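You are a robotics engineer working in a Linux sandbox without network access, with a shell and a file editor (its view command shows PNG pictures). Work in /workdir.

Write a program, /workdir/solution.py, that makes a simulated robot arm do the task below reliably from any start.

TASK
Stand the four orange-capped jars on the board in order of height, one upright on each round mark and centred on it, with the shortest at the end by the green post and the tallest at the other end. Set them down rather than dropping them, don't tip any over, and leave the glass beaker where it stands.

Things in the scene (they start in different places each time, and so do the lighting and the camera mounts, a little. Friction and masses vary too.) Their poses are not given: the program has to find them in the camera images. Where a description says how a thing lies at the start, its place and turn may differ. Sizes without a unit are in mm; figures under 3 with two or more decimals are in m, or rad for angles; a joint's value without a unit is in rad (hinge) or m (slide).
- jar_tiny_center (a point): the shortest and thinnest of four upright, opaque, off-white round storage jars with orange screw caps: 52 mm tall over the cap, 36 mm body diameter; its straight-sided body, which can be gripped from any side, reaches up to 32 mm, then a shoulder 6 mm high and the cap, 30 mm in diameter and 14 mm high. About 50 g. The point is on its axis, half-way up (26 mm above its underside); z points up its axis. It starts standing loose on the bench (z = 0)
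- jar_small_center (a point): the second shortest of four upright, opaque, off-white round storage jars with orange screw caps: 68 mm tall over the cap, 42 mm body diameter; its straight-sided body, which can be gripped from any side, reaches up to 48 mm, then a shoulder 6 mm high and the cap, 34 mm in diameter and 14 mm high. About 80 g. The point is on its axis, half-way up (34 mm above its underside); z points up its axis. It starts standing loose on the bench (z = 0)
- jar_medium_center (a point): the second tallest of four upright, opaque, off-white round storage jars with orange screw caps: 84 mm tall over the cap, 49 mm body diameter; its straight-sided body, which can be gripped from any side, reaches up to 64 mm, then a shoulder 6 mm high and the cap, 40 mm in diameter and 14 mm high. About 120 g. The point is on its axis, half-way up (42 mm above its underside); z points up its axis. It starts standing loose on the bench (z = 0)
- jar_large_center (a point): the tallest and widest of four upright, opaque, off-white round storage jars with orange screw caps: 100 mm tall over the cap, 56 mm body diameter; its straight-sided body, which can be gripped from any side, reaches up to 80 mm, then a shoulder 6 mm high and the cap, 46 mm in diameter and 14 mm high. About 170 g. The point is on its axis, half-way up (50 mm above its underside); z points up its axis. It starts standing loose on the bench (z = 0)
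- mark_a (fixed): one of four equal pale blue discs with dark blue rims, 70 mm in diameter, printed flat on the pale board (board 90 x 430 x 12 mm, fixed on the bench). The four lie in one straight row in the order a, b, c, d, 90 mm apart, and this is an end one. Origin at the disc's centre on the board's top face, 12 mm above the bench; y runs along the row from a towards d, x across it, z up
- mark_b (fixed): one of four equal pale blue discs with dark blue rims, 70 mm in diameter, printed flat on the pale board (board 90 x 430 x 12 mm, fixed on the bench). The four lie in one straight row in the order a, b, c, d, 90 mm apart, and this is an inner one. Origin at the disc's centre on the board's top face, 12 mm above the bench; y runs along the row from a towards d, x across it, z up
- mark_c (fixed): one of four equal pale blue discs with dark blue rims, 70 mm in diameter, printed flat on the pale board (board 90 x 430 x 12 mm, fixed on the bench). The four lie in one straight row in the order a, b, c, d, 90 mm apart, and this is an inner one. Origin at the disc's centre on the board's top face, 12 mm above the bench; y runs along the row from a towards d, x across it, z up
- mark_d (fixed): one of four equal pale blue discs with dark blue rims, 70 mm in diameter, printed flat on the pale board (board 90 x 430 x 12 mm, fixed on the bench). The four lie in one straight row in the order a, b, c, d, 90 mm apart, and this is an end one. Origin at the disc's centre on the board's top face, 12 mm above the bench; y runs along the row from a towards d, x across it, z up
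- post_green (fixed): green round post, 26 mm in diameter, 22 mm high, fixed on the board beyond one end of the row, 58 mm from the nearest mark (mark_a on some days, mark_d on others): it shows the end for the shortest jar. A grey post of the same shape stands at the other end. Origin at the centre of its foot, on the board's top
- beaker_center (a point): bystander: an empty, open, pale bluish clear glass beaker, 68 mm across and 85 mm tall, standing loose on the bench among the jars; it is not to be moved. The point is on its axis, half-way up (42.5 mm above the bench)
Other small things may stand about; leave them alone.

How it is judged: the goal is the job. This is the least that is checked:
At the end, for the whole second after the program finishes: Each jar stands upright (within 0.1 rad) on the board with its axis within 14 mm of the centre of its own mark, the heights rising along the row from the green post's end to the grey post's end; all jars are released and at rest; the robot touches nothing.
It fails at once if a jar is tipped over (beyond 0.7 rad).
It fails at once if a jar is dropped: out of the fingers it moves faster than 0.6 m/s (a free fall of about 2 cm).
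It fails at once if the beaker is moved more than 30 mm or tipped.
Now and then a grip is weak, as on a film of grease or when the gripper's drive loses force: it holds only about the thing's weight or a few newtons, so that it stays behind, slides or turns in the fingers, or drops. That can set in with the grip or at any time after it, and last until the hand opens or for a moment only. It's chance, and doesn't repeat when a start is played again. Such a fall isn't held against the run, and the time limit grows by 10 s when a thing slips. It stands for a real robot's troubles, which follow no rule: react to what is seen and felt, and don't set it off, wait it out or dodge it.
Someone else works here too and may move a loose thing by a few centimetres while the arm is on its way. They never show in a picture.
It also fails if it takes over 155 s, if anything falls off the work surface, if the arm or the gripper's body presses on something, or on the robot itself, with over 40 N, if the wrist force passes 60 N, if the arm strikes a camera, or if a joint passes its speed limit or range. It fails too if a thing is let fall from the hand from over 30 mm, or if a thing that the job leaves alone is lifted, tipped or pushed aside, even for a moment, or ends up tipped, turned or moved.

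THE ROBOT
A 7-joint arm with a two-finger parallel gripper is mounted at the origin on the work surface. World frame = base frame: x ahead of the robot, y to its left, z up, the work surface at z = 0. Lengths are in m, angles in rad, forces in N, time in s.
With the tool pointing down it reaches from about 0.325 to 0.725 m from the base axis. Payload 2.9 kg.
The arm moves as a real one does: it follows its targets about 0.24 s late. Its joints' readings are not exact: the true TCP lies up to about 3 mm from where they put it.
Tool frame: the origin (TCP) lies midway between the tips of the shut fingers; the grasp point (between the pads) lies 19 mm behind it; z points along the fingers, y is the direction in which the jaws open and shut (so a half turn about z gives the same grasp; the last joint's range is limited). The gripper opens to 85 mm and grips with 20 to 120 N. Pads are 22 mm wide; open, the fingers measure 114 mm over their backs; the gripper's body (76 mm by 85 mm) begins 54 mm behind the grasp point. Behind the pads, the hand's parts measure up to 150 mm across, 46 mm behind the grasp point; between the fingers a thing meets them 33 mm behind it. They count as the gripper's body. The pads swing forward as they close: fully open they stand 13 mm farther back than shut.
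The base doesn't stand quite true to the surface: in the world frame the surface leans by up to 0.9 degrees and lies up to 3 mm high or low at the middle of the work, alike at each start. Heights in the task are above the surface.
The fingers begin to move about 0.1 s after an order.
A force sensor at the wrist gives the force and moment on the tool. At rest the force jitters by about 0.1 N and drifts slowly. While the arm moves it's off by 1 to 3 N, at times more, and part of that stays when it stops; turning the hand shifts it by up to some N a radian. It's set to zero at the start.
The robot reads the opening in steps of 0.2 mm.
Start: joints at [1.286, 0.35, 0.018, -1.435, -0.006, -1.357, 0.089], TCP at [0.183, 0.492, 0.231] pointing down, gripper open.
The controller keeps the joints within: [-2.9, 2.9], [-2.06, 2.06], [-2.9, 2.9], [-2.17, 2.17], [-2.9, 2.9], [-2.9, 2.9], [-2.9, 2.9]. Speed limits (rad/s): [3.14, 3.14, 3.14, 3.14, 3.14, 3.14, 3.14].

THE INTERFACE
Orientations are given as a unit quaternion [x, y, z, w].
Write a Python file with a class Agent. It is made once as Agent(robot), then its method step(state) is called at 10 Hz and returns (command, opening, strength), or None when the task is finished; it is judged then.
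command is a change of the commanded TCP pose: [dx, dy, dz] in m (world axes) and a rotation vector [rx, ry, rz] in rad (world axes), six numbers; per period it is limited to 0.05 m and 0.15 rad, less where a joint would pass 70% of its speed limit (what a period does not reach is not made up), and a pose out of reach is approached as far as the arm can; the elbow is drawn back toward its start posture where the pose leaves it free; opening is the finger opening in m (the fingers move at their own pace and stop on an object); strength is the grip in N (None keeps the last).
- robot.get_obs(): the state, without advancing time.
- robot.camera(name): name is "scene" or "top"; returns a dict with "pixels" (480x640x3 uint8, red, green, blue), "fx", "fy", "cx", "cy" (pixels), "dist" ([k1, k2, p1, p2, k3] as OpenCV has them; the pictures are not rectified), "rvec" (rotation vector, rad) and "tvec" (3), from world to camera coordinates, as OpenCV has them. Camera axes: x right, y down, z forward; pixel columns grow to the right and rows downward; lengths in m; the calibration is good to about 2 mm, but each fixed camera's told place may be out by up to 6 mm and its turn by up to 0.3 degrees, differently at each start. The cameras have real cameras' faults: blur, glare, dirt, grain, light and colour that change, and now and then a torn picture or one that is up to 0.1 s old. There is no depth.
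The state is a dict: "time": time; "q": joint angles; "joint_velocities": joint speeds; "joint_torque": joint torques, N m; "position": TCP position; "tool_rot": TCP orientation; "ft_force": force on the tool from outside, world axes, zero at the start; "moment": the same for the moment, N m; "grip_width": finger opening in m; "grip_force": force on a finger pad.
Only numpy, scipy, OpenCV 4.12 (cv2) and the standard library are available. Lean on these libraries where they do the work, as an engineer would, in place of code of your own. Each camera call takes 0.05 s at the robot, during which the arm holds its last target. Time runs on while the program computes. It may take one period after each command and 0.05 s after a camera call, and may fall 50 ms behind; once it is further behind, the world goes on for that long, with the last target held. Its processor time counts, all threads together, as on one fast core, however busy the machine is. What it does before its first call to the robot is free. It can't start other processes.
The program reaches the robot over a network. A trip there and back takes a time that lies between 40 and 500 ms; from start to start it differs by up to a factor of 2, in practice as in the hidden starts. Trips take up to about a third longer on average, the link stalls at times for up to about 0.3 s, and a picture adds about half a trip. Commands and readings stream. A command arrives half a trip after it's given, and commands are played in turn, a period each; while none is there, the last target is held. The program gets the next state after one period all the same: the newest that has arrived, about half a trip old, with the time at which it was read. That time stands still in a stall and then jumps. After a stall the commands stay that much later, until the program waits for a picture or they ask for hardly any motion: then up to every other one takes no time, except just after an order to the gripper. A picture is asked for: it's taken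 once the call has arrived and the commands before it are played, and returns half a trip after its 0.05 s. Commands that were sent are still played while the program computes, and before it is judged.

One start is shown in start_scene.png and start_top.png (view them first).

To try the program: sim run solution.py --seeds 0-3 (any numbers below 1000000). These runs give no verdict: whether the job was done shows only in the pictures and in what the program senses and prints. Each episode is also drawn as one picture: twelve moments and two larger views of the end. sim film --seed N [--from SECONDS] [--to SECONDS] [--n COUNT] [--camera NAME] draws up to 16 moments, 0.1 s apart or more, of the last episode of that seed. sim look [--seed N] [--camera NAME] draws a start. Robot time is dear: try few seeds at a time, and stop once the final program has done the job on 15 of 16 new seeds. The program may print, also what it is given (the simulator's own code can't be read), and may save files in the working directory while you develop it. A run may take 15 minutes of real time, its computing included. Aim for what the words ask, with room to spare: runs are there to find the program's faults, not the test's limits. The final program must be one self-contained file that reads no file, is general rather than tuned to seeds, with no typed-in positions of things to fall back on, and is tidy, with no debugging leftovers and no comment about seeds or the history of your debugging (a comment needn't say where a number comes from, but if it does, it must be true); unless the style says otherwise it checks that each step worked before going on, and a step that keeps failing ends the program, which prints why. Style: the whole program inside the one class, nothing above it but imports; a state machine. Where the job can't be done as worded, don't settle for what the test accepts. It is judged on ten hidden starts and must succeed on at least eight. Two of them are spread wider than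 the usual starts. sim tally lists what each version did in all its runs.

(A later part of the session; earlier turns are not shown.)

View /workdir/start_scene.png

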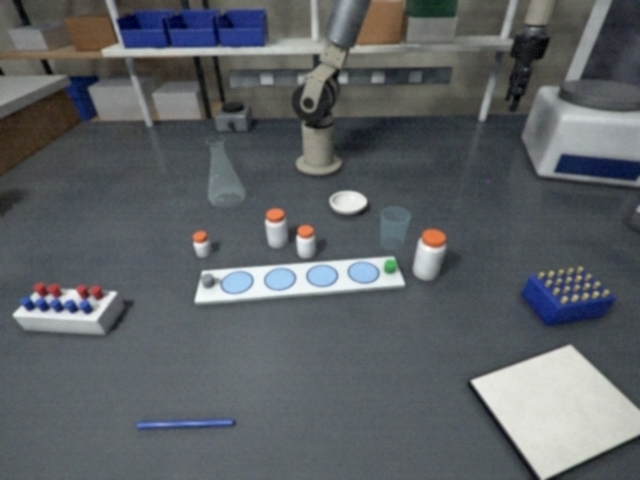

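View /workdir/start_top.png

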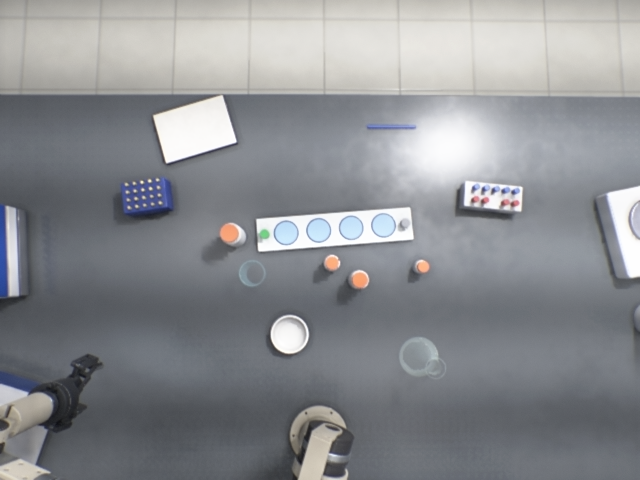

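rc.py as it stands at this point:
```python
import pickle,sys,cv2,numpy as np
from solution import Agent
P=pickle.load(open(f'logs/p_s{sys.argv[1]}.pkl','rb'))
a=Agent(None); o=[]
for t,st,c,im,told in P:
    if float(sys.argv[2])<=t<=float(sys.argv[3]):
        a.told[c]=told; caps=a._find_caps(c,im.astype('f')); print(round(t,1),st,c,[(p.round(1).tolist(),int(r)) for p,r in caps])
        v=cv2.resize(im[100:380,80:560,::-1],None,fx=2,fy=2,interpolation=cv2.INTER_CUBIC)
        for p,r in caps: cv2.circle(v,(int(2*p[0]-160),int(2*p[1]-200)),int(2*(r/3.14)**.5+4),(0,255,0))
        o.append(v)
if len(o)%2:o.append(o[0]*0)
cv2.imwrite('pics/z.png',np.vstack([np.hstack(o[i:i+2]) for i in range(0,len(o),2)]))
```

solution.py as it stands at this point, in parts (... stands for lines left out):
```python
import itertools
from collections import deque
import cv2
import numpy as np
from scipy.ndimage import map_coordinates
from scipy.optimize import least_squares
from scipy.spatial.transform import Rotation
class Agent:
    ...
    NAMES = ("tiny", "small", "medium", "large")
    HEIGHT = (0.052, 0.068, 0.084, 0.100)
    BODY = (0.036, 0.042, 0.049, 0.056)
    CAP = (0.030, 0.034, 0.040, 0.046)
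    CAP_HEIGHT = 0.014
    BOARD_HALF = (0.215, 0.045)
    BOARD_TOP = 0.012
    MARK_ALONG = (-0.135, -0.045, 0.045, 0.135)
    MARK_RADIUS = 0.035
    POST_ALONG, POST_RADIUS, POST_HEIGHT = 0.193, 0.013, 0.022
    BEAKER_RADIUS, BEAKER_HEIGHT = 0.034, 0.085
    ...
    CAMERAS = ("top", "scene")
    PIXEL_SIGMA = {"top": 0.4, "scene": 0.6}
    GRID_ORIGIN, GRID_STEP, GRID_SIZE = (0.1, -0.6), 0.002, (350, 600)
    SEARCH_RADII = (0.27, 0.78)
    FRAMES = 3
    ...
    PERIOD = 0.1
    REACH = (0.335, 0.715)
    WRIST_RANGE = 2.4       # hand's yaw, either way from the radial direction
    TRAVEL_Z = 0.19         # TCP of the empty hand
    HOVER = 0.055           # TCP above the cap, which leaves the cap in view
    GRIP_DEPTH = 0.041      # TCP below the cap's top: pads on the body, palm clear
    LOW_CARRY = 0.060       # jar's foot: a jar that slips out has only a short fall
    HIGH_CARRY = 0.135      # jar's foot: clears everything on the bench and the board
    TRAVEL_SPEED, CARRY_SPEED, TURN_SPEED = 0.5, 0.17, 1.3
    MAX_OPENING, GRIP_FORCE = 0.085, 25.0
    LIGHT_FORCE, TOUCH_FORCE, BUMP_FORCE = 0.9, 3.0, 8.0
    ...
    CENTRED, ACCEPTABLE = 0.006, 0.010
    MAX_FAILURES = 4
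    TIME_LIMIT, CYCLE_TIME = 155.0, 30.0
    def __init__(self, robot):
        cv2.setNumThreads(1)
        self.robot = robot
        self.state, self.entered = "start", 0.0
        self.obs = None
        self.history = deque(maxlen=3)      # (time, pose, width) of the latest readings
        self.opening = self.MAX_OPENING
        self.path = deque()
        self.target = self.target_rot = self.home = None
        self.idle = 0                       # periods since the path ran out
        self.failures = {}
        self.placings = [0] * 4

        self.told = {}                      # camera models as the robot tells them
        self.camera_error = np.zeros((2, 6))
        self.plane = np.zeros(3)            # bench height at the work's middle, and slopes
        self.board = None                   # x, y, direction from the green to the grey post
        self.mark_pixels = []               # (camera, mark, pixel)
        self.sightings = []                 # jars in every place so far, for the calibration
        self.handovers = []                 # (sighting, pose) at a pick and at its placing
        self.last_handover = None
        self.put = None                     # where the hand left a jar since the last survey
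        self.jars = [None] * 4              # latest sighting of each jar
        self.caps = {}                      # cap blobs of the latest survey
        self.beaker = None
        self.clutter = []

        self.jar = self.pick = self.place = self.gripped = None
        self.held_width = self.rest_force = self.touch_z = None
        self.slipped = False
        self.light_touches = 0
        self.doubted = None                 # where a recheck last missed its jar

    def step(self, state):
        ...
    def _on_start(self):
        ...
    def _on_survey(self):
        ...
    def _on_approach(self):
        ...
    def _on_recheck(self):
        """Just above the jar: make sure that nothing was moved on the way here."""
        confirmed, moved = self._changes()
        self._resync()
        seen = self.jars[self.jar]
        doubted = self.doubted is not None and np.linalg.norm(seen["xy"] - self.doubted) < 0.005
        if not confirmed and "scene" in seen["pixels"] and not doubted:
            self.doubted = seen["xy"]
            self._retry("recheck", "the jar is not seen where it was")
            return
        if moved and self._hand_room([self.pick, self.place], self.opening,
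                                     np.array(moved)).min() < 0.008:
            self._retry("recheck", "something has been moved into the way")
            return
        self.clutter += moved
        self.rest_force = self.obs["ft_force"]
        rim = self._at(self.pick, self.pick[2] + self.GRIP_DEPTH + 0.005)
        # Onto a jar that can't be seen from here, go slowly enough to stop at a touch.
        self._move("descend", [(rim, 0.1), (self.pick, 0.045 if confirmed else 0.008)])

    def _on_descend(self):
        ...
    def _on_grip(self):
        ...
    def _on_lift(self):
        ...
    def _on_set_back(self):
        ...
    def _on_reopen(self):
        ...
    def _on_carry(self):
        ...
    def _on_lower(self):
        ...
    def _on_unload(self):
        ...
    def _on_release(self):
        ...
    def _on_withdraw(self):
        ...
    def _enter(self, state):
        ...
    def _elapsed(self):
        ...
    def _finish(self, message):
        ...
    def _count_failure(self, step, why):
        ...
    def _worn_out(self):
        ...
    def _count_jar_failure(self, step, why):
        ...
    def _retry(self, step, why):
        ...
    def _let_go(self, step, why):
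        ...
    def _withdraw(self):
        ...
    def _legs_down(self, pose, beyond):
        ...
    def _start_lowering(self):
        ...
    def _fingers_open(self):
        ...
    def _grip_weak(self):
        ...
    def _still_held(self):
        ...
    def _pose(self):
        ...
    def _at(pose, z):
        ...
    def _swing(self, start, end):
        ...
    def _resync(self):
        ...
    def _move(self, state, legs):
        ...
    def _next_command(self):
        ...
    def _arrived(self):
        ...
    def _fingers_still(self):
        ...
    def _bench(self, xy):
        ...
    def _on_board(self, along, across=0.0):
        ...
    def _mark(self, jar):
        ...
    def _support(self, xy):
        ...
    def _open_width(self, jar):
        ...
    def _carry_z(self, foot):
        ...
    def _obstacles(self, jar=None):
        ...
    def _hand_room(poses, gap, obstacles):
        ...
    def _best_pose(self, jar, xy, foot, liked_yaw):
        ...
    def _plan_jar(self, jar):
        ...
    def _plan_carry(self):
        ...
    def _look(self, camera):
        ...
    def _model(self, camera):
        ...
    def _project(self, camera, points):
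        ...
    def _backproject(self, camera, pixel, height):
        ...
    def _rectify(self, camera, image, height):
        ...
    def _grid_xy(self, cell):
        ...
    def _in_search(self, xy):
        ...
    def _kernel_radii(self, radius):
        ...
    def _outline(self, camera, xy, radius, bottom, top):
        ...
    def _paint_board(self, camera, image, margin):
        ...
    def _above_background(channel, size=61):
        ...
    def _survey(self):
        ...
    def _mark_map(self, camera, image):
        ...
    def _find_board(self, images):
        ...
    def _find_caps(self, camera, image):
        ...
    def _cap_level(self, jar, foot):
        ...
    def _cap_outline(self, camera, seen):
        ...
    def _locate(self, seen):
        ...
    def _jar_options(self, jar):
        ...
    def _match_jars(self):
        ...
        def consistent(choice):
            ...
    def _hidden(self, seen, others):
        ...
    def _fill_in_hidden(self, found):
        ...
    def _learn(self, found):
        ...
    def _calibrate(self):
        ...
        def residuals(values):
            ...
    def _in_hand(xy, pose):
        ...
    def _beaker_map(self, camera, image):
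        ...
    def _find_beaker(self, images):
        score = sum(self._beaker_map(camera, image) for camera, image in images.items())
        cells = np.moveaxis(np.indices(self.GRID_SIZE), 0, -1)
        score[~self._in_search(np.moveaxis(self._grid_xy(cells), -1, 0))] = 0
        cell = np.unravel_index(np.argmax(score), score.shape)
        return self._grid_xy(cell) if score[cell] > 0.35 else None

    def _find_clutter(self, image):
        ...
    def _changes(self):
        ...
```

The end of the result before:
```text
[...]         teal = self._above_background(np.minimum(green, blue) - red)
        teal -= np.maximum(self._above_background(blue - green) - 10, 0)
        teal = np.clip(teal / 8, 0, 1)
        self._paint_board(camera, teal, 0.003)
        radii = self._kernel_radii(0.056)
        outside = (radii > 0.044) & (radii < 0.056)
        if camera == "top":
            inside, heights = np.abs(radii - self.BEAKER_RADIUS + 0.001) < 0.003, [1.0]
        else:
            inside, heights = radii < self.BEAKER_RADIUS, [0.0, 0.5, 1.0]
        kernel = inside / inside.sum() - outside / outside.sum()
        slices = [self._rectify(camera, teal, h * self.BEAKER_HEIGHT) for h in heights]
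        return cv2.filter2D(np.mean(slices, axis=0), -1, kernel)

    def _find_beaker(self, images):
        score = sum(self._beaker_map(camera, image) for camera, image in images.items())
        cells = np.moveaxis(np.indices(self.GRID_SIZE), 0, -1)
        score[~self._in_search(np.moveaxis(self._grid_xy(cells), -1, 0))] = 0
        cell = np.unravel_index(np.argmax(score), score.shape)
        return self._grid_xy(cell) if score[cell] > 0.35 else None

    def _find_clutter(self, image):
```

```bash
cd /workdir; python3 - <<'E'
s=open('solution.py').read()
i=s.index('        doubted = self.doubted is not None'); j=s.index('        self.clutter += moved')
s=s[:i]+'''        alarm = None
        if not confirmed and "scene" in seen["pixels"]:
            alarm = "the jar is not seen where it was"
        elif moved and self._hand_room([self.pick, self.place], self.opening,
                                       np.array(moved)).min() < 0.008:
            alarm = "something has been moved into the way"
        if alarm and (self.doubted is None or np.linalg.norm(seen["xy"] - self.doubted) > 0.005):
            self.doubted = seen["xy"]
            self._retry("recheck", alarm)
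            return
'''+s[j:]
a='''        # Onto a jar that can't be seen from here, go slowly enough to stop at a touch.
        self._move("descend", [(rim, 0.1), (self.pick, 0.045 if confirmed else 0.008)])
'''
assert a in s
s=s.replace(a,'''        # If the jar is hidden from here, or in doubt even after a second survey,
        # go slowly enough to stop at a touch.
        speed = 0.045 if confirmed and not alarm else 0.008
        self._move("descend", [(rim, 0.1), (self.pick, speed)])
''')
s=s.replace("# where a recheck last missed its jar","# the jar's place at the last recheck's alarm")
s=s.replace("score[cell] > 0.35","score[cell] > 0.3")
open('solution.py','w').write(s)
E
python3 -m pyflakes solution.py 2>/dev/null; sim run solution.py --seeds 100-107 | tee f1.log
```

```text
seed 100: ran (103.36 s, 0.62 s of it while the program computed)
  peaks (forces smoothed over 0.04 s; joint_speed as a share of its limit): {'wrist_N': 15.26, 'joint_speed': 0.31}
  printed:
    79.8 s, lift of the tiny jar: the grip is weak; setting the jar back to grip again
    Done. Jars off their marks by (mm): 2.3, 2.5, 1.9, 2.2
seed 101: ran (102.12 s, 0.67 s of it while the program computed)
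  peaks (forces smoothed over 0.04 s; joint_speed as a share of its limit): {'wrist_N': 16.59, 'joint_speed': 0.43}
  printed:
    Done. Jars off their marks by (mm): 0.7, 1.6, 0.7, 2.0
seed 102: ran (94.45 s, 0.74 s of it while the program computed)
  peaks (forces smoothed over 0.04 s; joint_speed as a share of its limit): {'wrist_N': 13.14, 'joint_speed': 0.34}; upsets: ['jar_tiny was moved 26 mm at 27.2 s']
  printed:
    Done. Jars off their marks by (mm): 0.8, 0.4, 1.5, 1.7
seed 103: ran (106.73 s, 0.69 s of it while the program computed)
  peaks (forces smoothed over 0.04 s; joint_speed as a share of its limit): {'wrist_N': 15.24, 'joint_speed': 0.39}; upsets: ['jar_tiny was moved 18 mm at 3.1 s']
  printed:
    82.6 s, lift of the tiny jar: the grip is weak; setting the jar back to grip again
    Done. Jars off their marks by (mm): 0.7, 1.6, 2.0, 2.8
seed 104: ran (98.65 s, 0.63 s of it while the program computed)
  peaks (forces smoothed over 0.04 s; joint_speed as a share of its limit): {'wrist_N': 14.45, 'joint_speed': 0.43}
  printed:
    Done. Jars off their marks by (mm): 1.5, 1.2, 0.5, 1.5
seed 105: ran (100.01 s, 0.74 s of it while the program computed)
  peaks (forces smoothed over 0.04 s; joint_speed as a share of its limit): {'wrist_N': 16.7, 'joint_speed': 0.41}; upsets: ['jar_tiny was moved 29 mm at 15.9 s']
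  printed:
    Done. Jars off their marks by (mm): 0.7, 1.1, 1.5, 3.2
seed 106: ran (112.29 s, 0.78 s of it while the program computed)
  peaks (forces smoothed over 0.04 s; joint_speed as a share of its limit): {'wrist_N': 26.86, 'joint_speed': 0.39}
  printed:
    63.3 s, lift of the small jar: the grip is weak; setting the jar back to grip again
    Done. Jars off their marks by (mm): 2.1, 0.9, 1.1, 0.4
seed 107: ran (109.95 s, 0.74 s of it while the program computed)
  peaks (forces smoothed over 0.04 s; joint_speed as a share of its limit): {'wrist_N': 16.89, 'joint_speed': 0.37}
  printed:
    10.5 s, lift of the large jar: the grip is weak; setting the jar back to grip again
    Done. Jars off their marks by (mm): 1.7, 0.9, 2.1, 5.7
seed 100 drawn, picture: /workdir/pics/film_43_100.png
seed 101 drawn, picture: /workdir/pics/film_43_101.png
seed 102 drawn, picture: /workdir/pics/film_43_102.png
seed 103 drawn, picture: /workdir/pics/film_43_103.png
seed 104 drawn, picture: /workdir/pics/film_43_104.png
seed 105 drawn, picture: /workdir/pics/film_43_105.png
seed 106 drawn, picture: /workdir/pics/film_43_106.png
seed 107 drawn, picture: /workdir/pics/film_43_107.png
8 run
```

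```bash
cd /workdir; sim run solution.py --seeds 108-115 | tee f2.log; sim tally; python3 - <<'E'
import cv2,glob,numpy as np
ims=[]
for s in range(100,116):
    im=cv2.imread(glob.glob(f'pics/film_*_{s}.png')[0])
    v=np.vstack([cv2.resize(im[10:190,20:290],(480,320),interpolation=cv2.INTER_CUBIC)[90:300],im[790:1060,660:1140]])
    cv2.putText(v,str(s),(5,20),0,.7,(0,255,255),2); ims.append(v)
cv2.imwrite('pics/z.png',np.vstack([np.hstack(ims[i:i+4]) for i in range(0,16,4)]))
E
```

View /workdir/pics/z.png

```text
seed 108: ran (83.98 s, 0.85 s of it while the program computed)
  peaks (forces smoothed over 0.04 s; joint_speed as a share of its limit): {'wrist_N': 12.14, 'joint_speed': 0.41}; upsets: ['jar_tiny was moved 27 mm at 7.0 s']
  printed:
    9.2 s, lift of the large jar: the grip is weak; setting the jar back to grip again
    76.6 s, planning: no room for the hand at any jar or its mark
    78.5 s, planning: no room for the hand at any jar or its mark
    80.5 s, planning: no room for the hand at any jar or its mark
    82.4 s, planning: no room for the hand at any jar or its mark
    Giving up: the planning failed 4 times.
seed 109: ran (101.82 s, 0.68 s of it while the program computed)
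  peaks (forces smoothed over 0.04 s; joint_speed as a share of its limit): {'wrist_N': 17.27, 'joint_speed': 0.42}
  printed:
    33.0 s, lift of the medium jar: the grip is weak; setting the jar back to grip again
    37.0 s, lift of the medium jar: the grip is weak; setting the jar back to grip again
    Done. Jars off their marks by (mm): 1.2, 1.7, 1.3, 0.9
seed 110: ran (127.42 s, 0.8 s of it while the program computed)
  peaks (forces smoothed over 0.04 s; joint_speed as a share of its limit): {'wrist_N': 12.81, 'joint_speed': 0.42}
  printed:
    Done. Jars off their marks by (mm): 1.5, 1.1, 2.2, 1.0
seed 111: ran (101.06 s, 0.62 s of it while the program computed)
  peaks (forces smoothed over 0.04 s; joint_speed as a share of its limit): {'wrist_N': 16.59, 'joint_speed': 0.27}
  printed:
    Done. Jars off their marks by (mm): 1.8, 1.1, 1.0, 4.2
seed 112: ran (94.86 s, 0.65 s of it while the program computed)
  peaks (forces smoothed over 0.04 s; joint_speed as a share of its limit): {'wrist_N': 18.31, 'joint_speed': 0.36}
  printed:
    Done. Jars off their marks by (mm): 0.7, 1.1, 0.9, 1.8
seed 113: ran (104.89 s, 0.82 s of it while the program computed)
  peaks (forces smoothed over 0.04 s; joint_speed as a share of its limit): {'wrist_N': 14.95, 'joint_speed': 0.42}
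  printed:
    Done. Jars off their marks by (mm): 1.7, 0.8, 0.6, 2.4
seed 114: ran (102.81 s, 0.63 s of it while the program computed)
  peaks (forces smoothed over 0.04 s; joint_speed as a share of its limit): {'wrist_N': 14.36, 'joint_speed': 0.42}
  printed:
    Done. Jars off their marks by (mm): 1.7, 1.1, 0.0, 2.2
seed 115: ran (97.72 s, 0.68 s of it while the program computed)
  peaks (forces smoothed over 0.04 s; joint_speed as a share of its limit): {'wrist_N': 17.66, 'joint_speed': 0.42}
  printed:
    Done. Jars off their marks by (mm): 1.2, 1.3, 1.8, 0.6
seed 108 drawn, picture: /workdir/pics/film_51_108.png
seed 109 drawn, picture: /workdir/pics/film_51_109.png
seed 110 drawn, picture: /workdir/pics/film_51_110.png
seed 111 drawn, picture: /workdir/pics/film_51_111.png
seed 112 drawn, picture: /workdir/pics/film_51_112.png
seed 113 drawn, picture: /workdir/pics/film_51_113.png
seed 114 drawn, picture: /workdir/pics/film_51_114.png
seed 115 drawn, picture: /workdir/pics/film_51_115.png
8 run
version 1, probe.py: 2 runs, on seeds 0-1; peak wrist force 0 N, highest fall 0 mm, largest shift of a thing to be left alone 0 mm
version 2, probe.py: 10 runs, on seeds 2-11; peak wrist force 0 N, highest fall 0 mm, largest shift of a thing to be left alone 0 mm
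version 3, dev.py: 2 runs, on seeds 0-1; peak wrist force 16 N, highest fall 0 mm, largest shift of a thing to be left alone 0 mm
version 4, dev.py: 4 runs, on seeds 2-5; peak wrist force 14 N, highest fall 0 mm, largest shift of a thing to be left alone 0 mm
version 5, dev.py: 8 runs, on seeds 5-12; peak wrist force 18 N, highest fall 0 mm, largest shift of a thing to be left alone 0 mm
version 6, dev.py: 8 runs, on seeds 20-27; peak wrist force 17 N, highest fall 0 mm, largest shift of a thing to be left alone 0 mm
version 7, dev.py: 1 runs, on seeds 28; peak wrist force 17 N, highest fall 0 mm, largest shift of a thing to be left alone 0 mm
version 8, solution.py as it stands: 16 runs, on seeds 100-115; peak wrist force 27 N, highest fall 0 mm, largest shift of a thing to be left alone 0 mm
```

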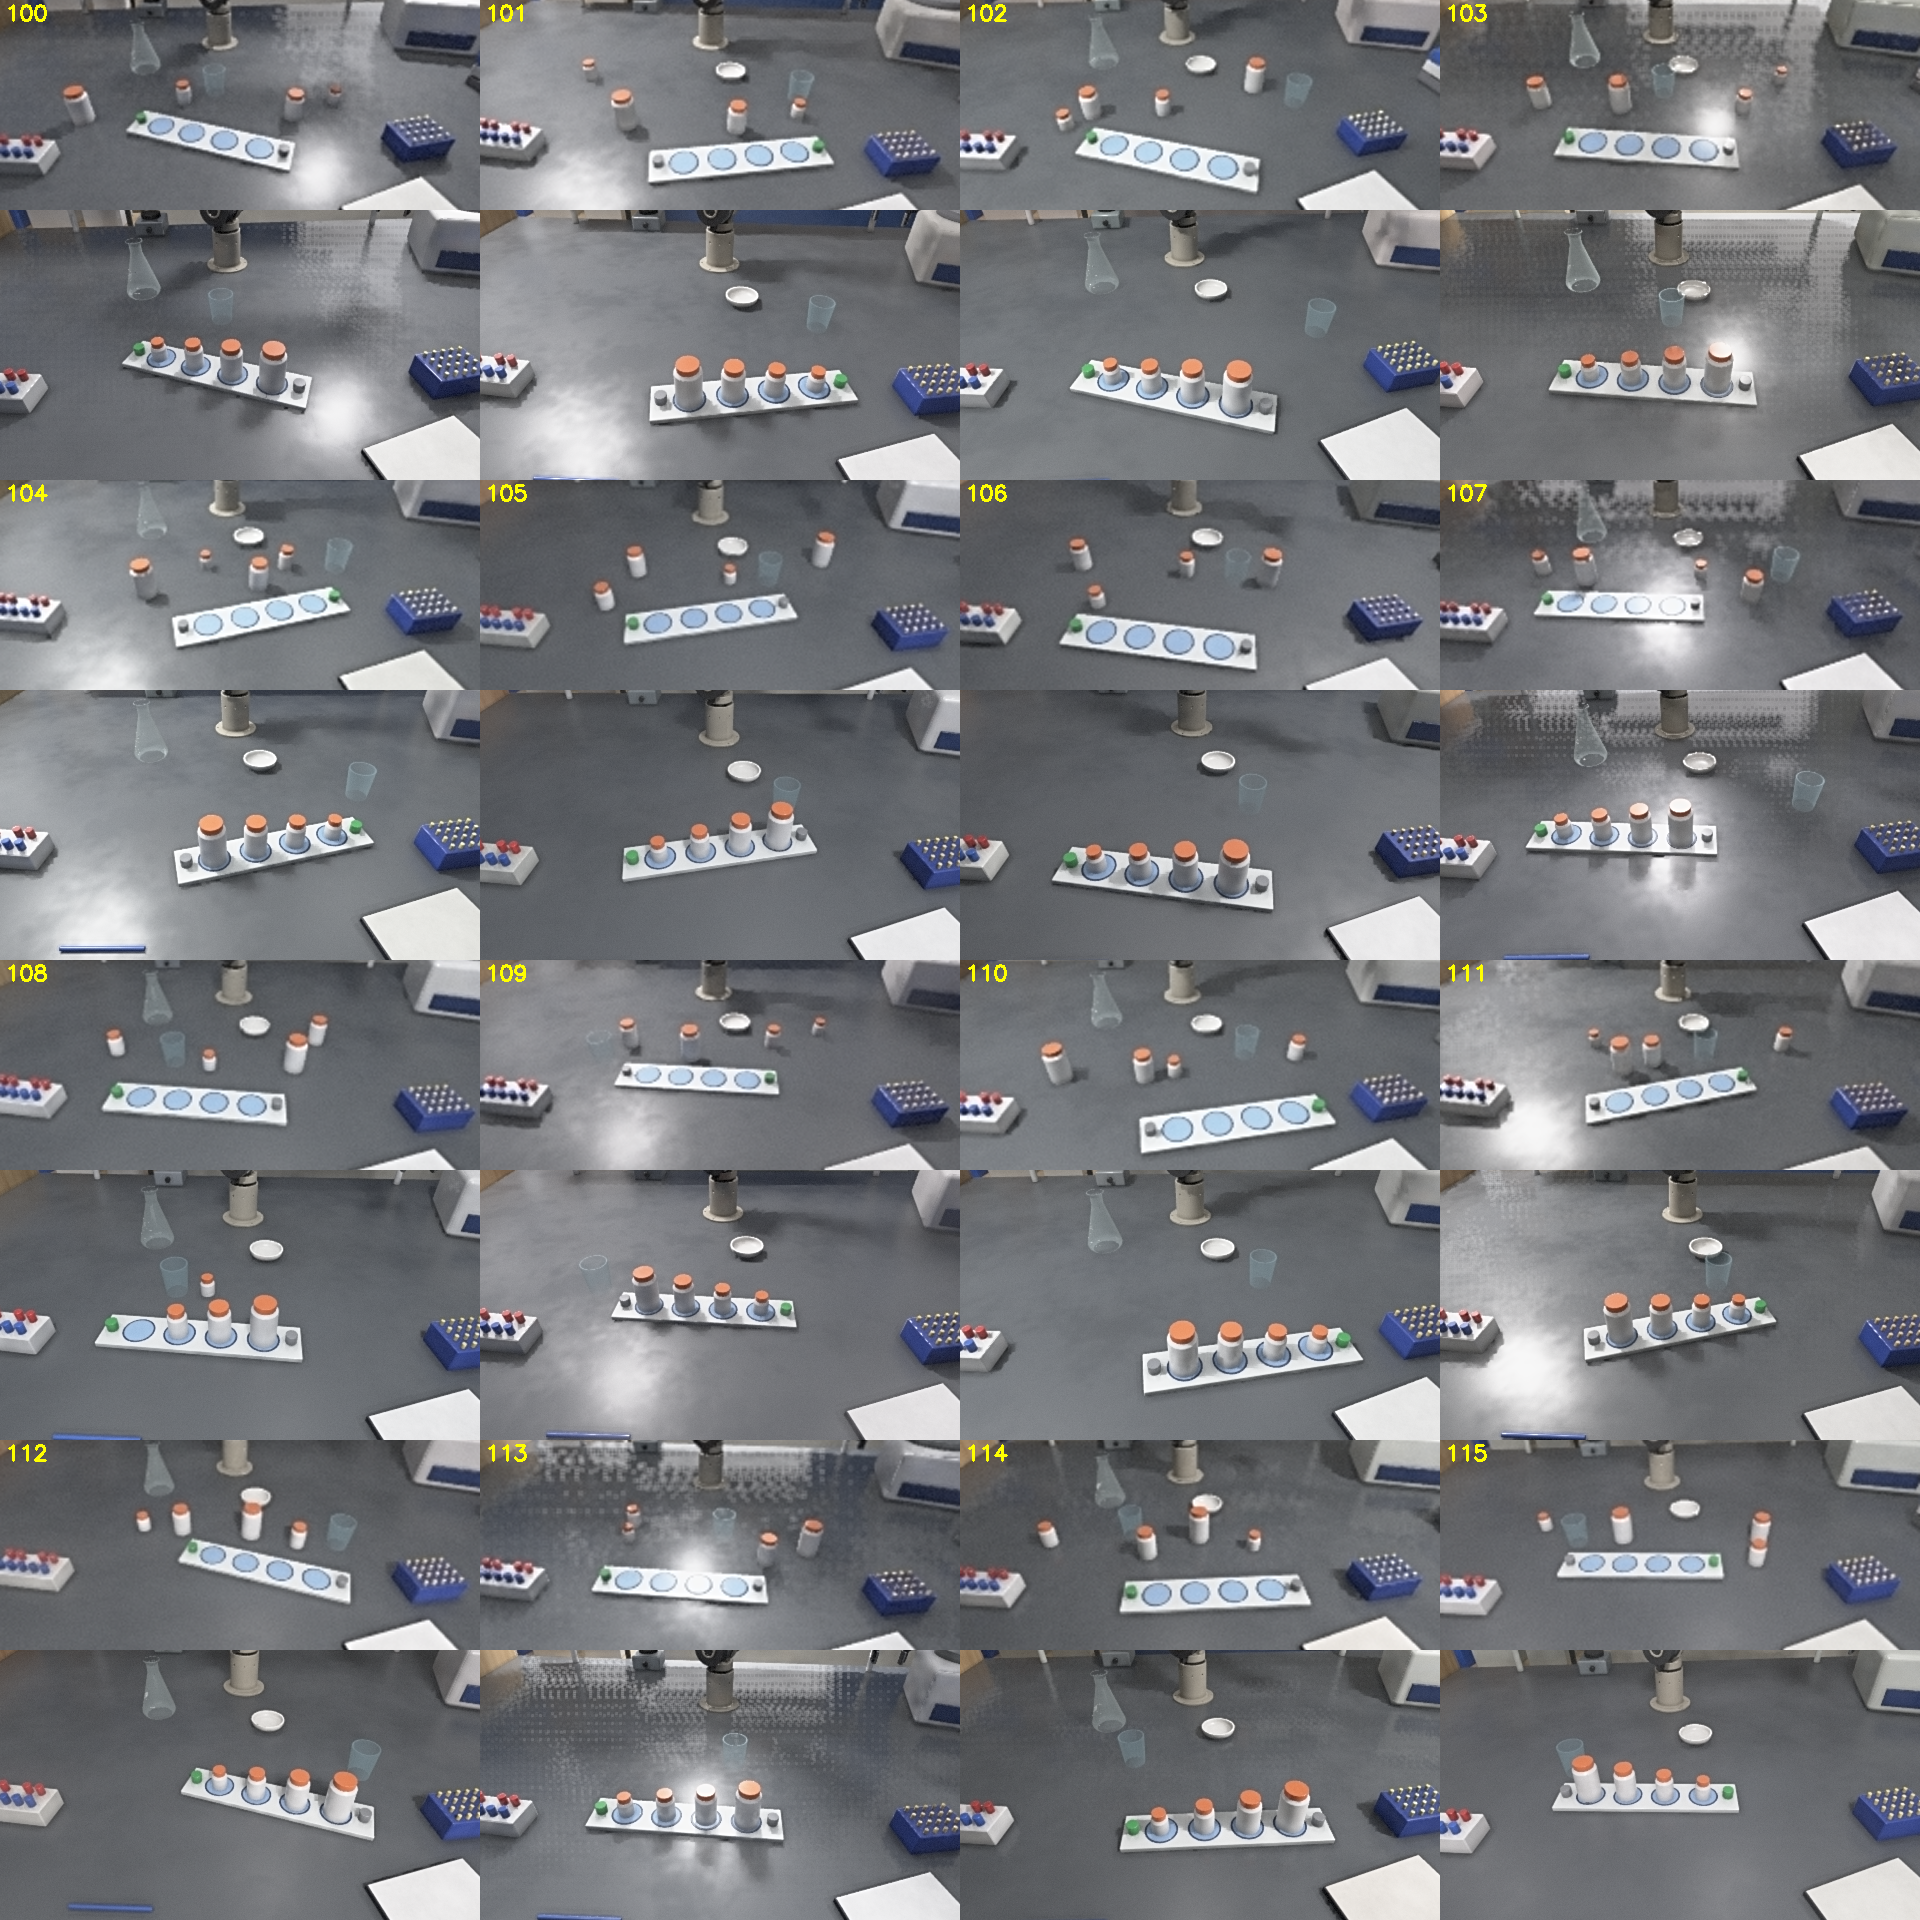

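```bash
cd /workdir; sim film --seed 110 --from 92 --to 127 --n 12; rm -rf dev.py __pycache__; grep -n "seed\|print(" solution.py; head -12 solution.py; ls -t pics | head -2; cp pics/$(ls -t pics | head -1) pics/f110.png
```

View /workdir/pics/film_51_108.png

View /workdir/pics/f110.png

```text
picture: /workdir/pics/part_0_110.png
284:        print(message)
289:        print(f"{self.obs['time']:.1f} s, {step}: {why}")
import itertools
from collections import deque

import cv2
import numpy as np
from scipy.ndimage import map_coordinates
from scipy.optimize import least_squares
from scipy.spatial.transform import Rotation


class Agent:
    """Stands four jars on their marks in order of height.
part_0_110.png
z.png
```

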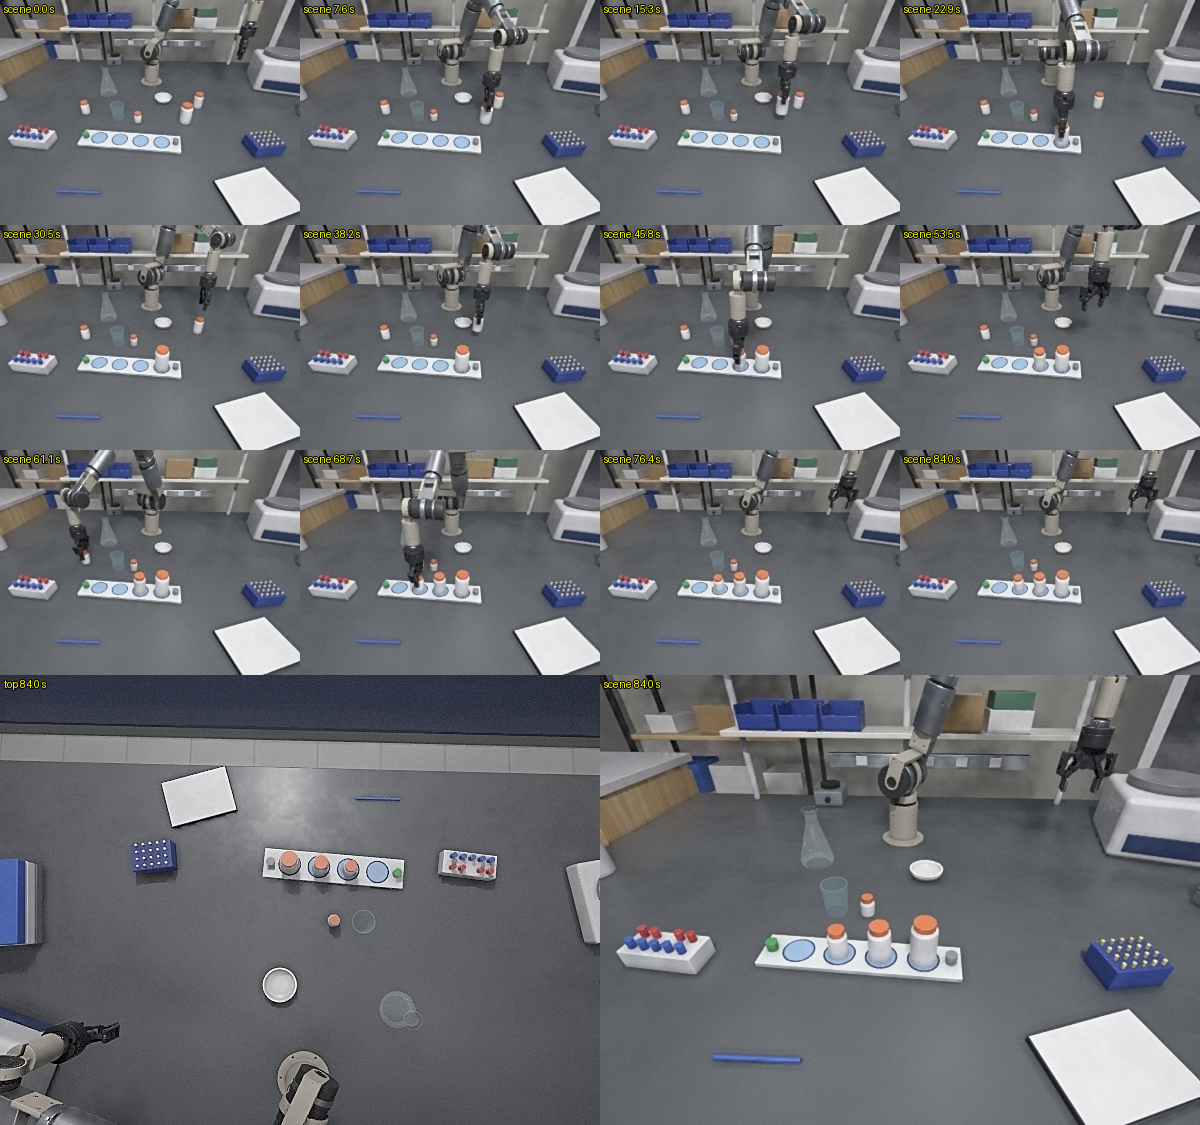

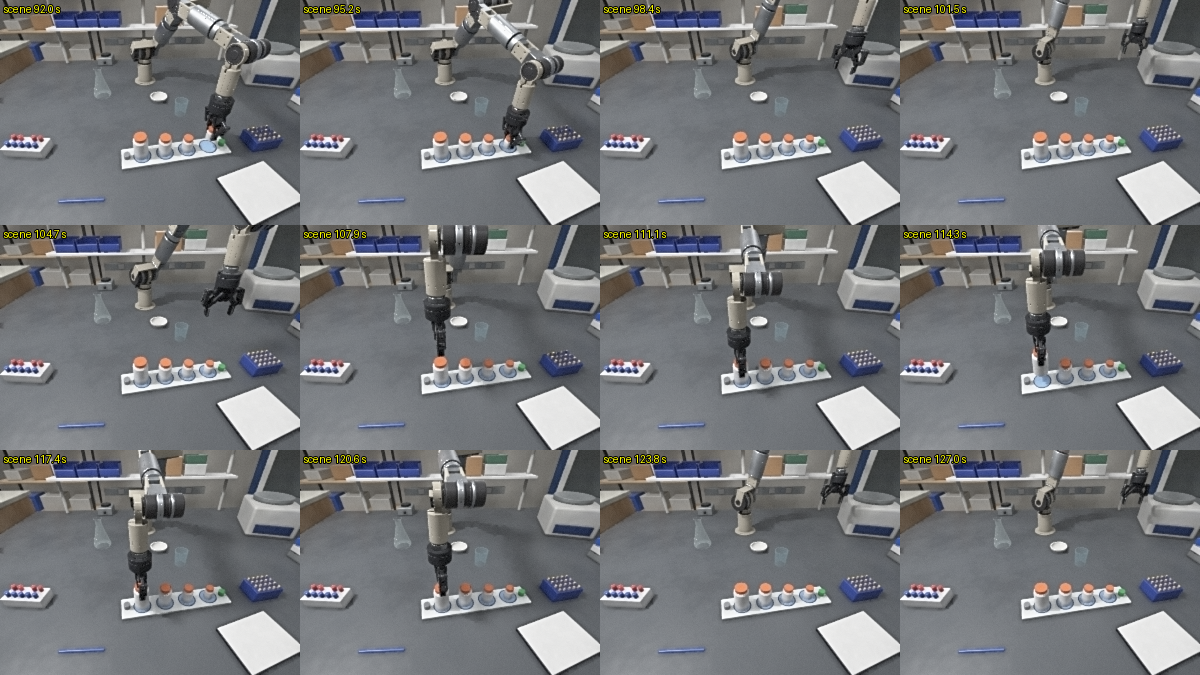

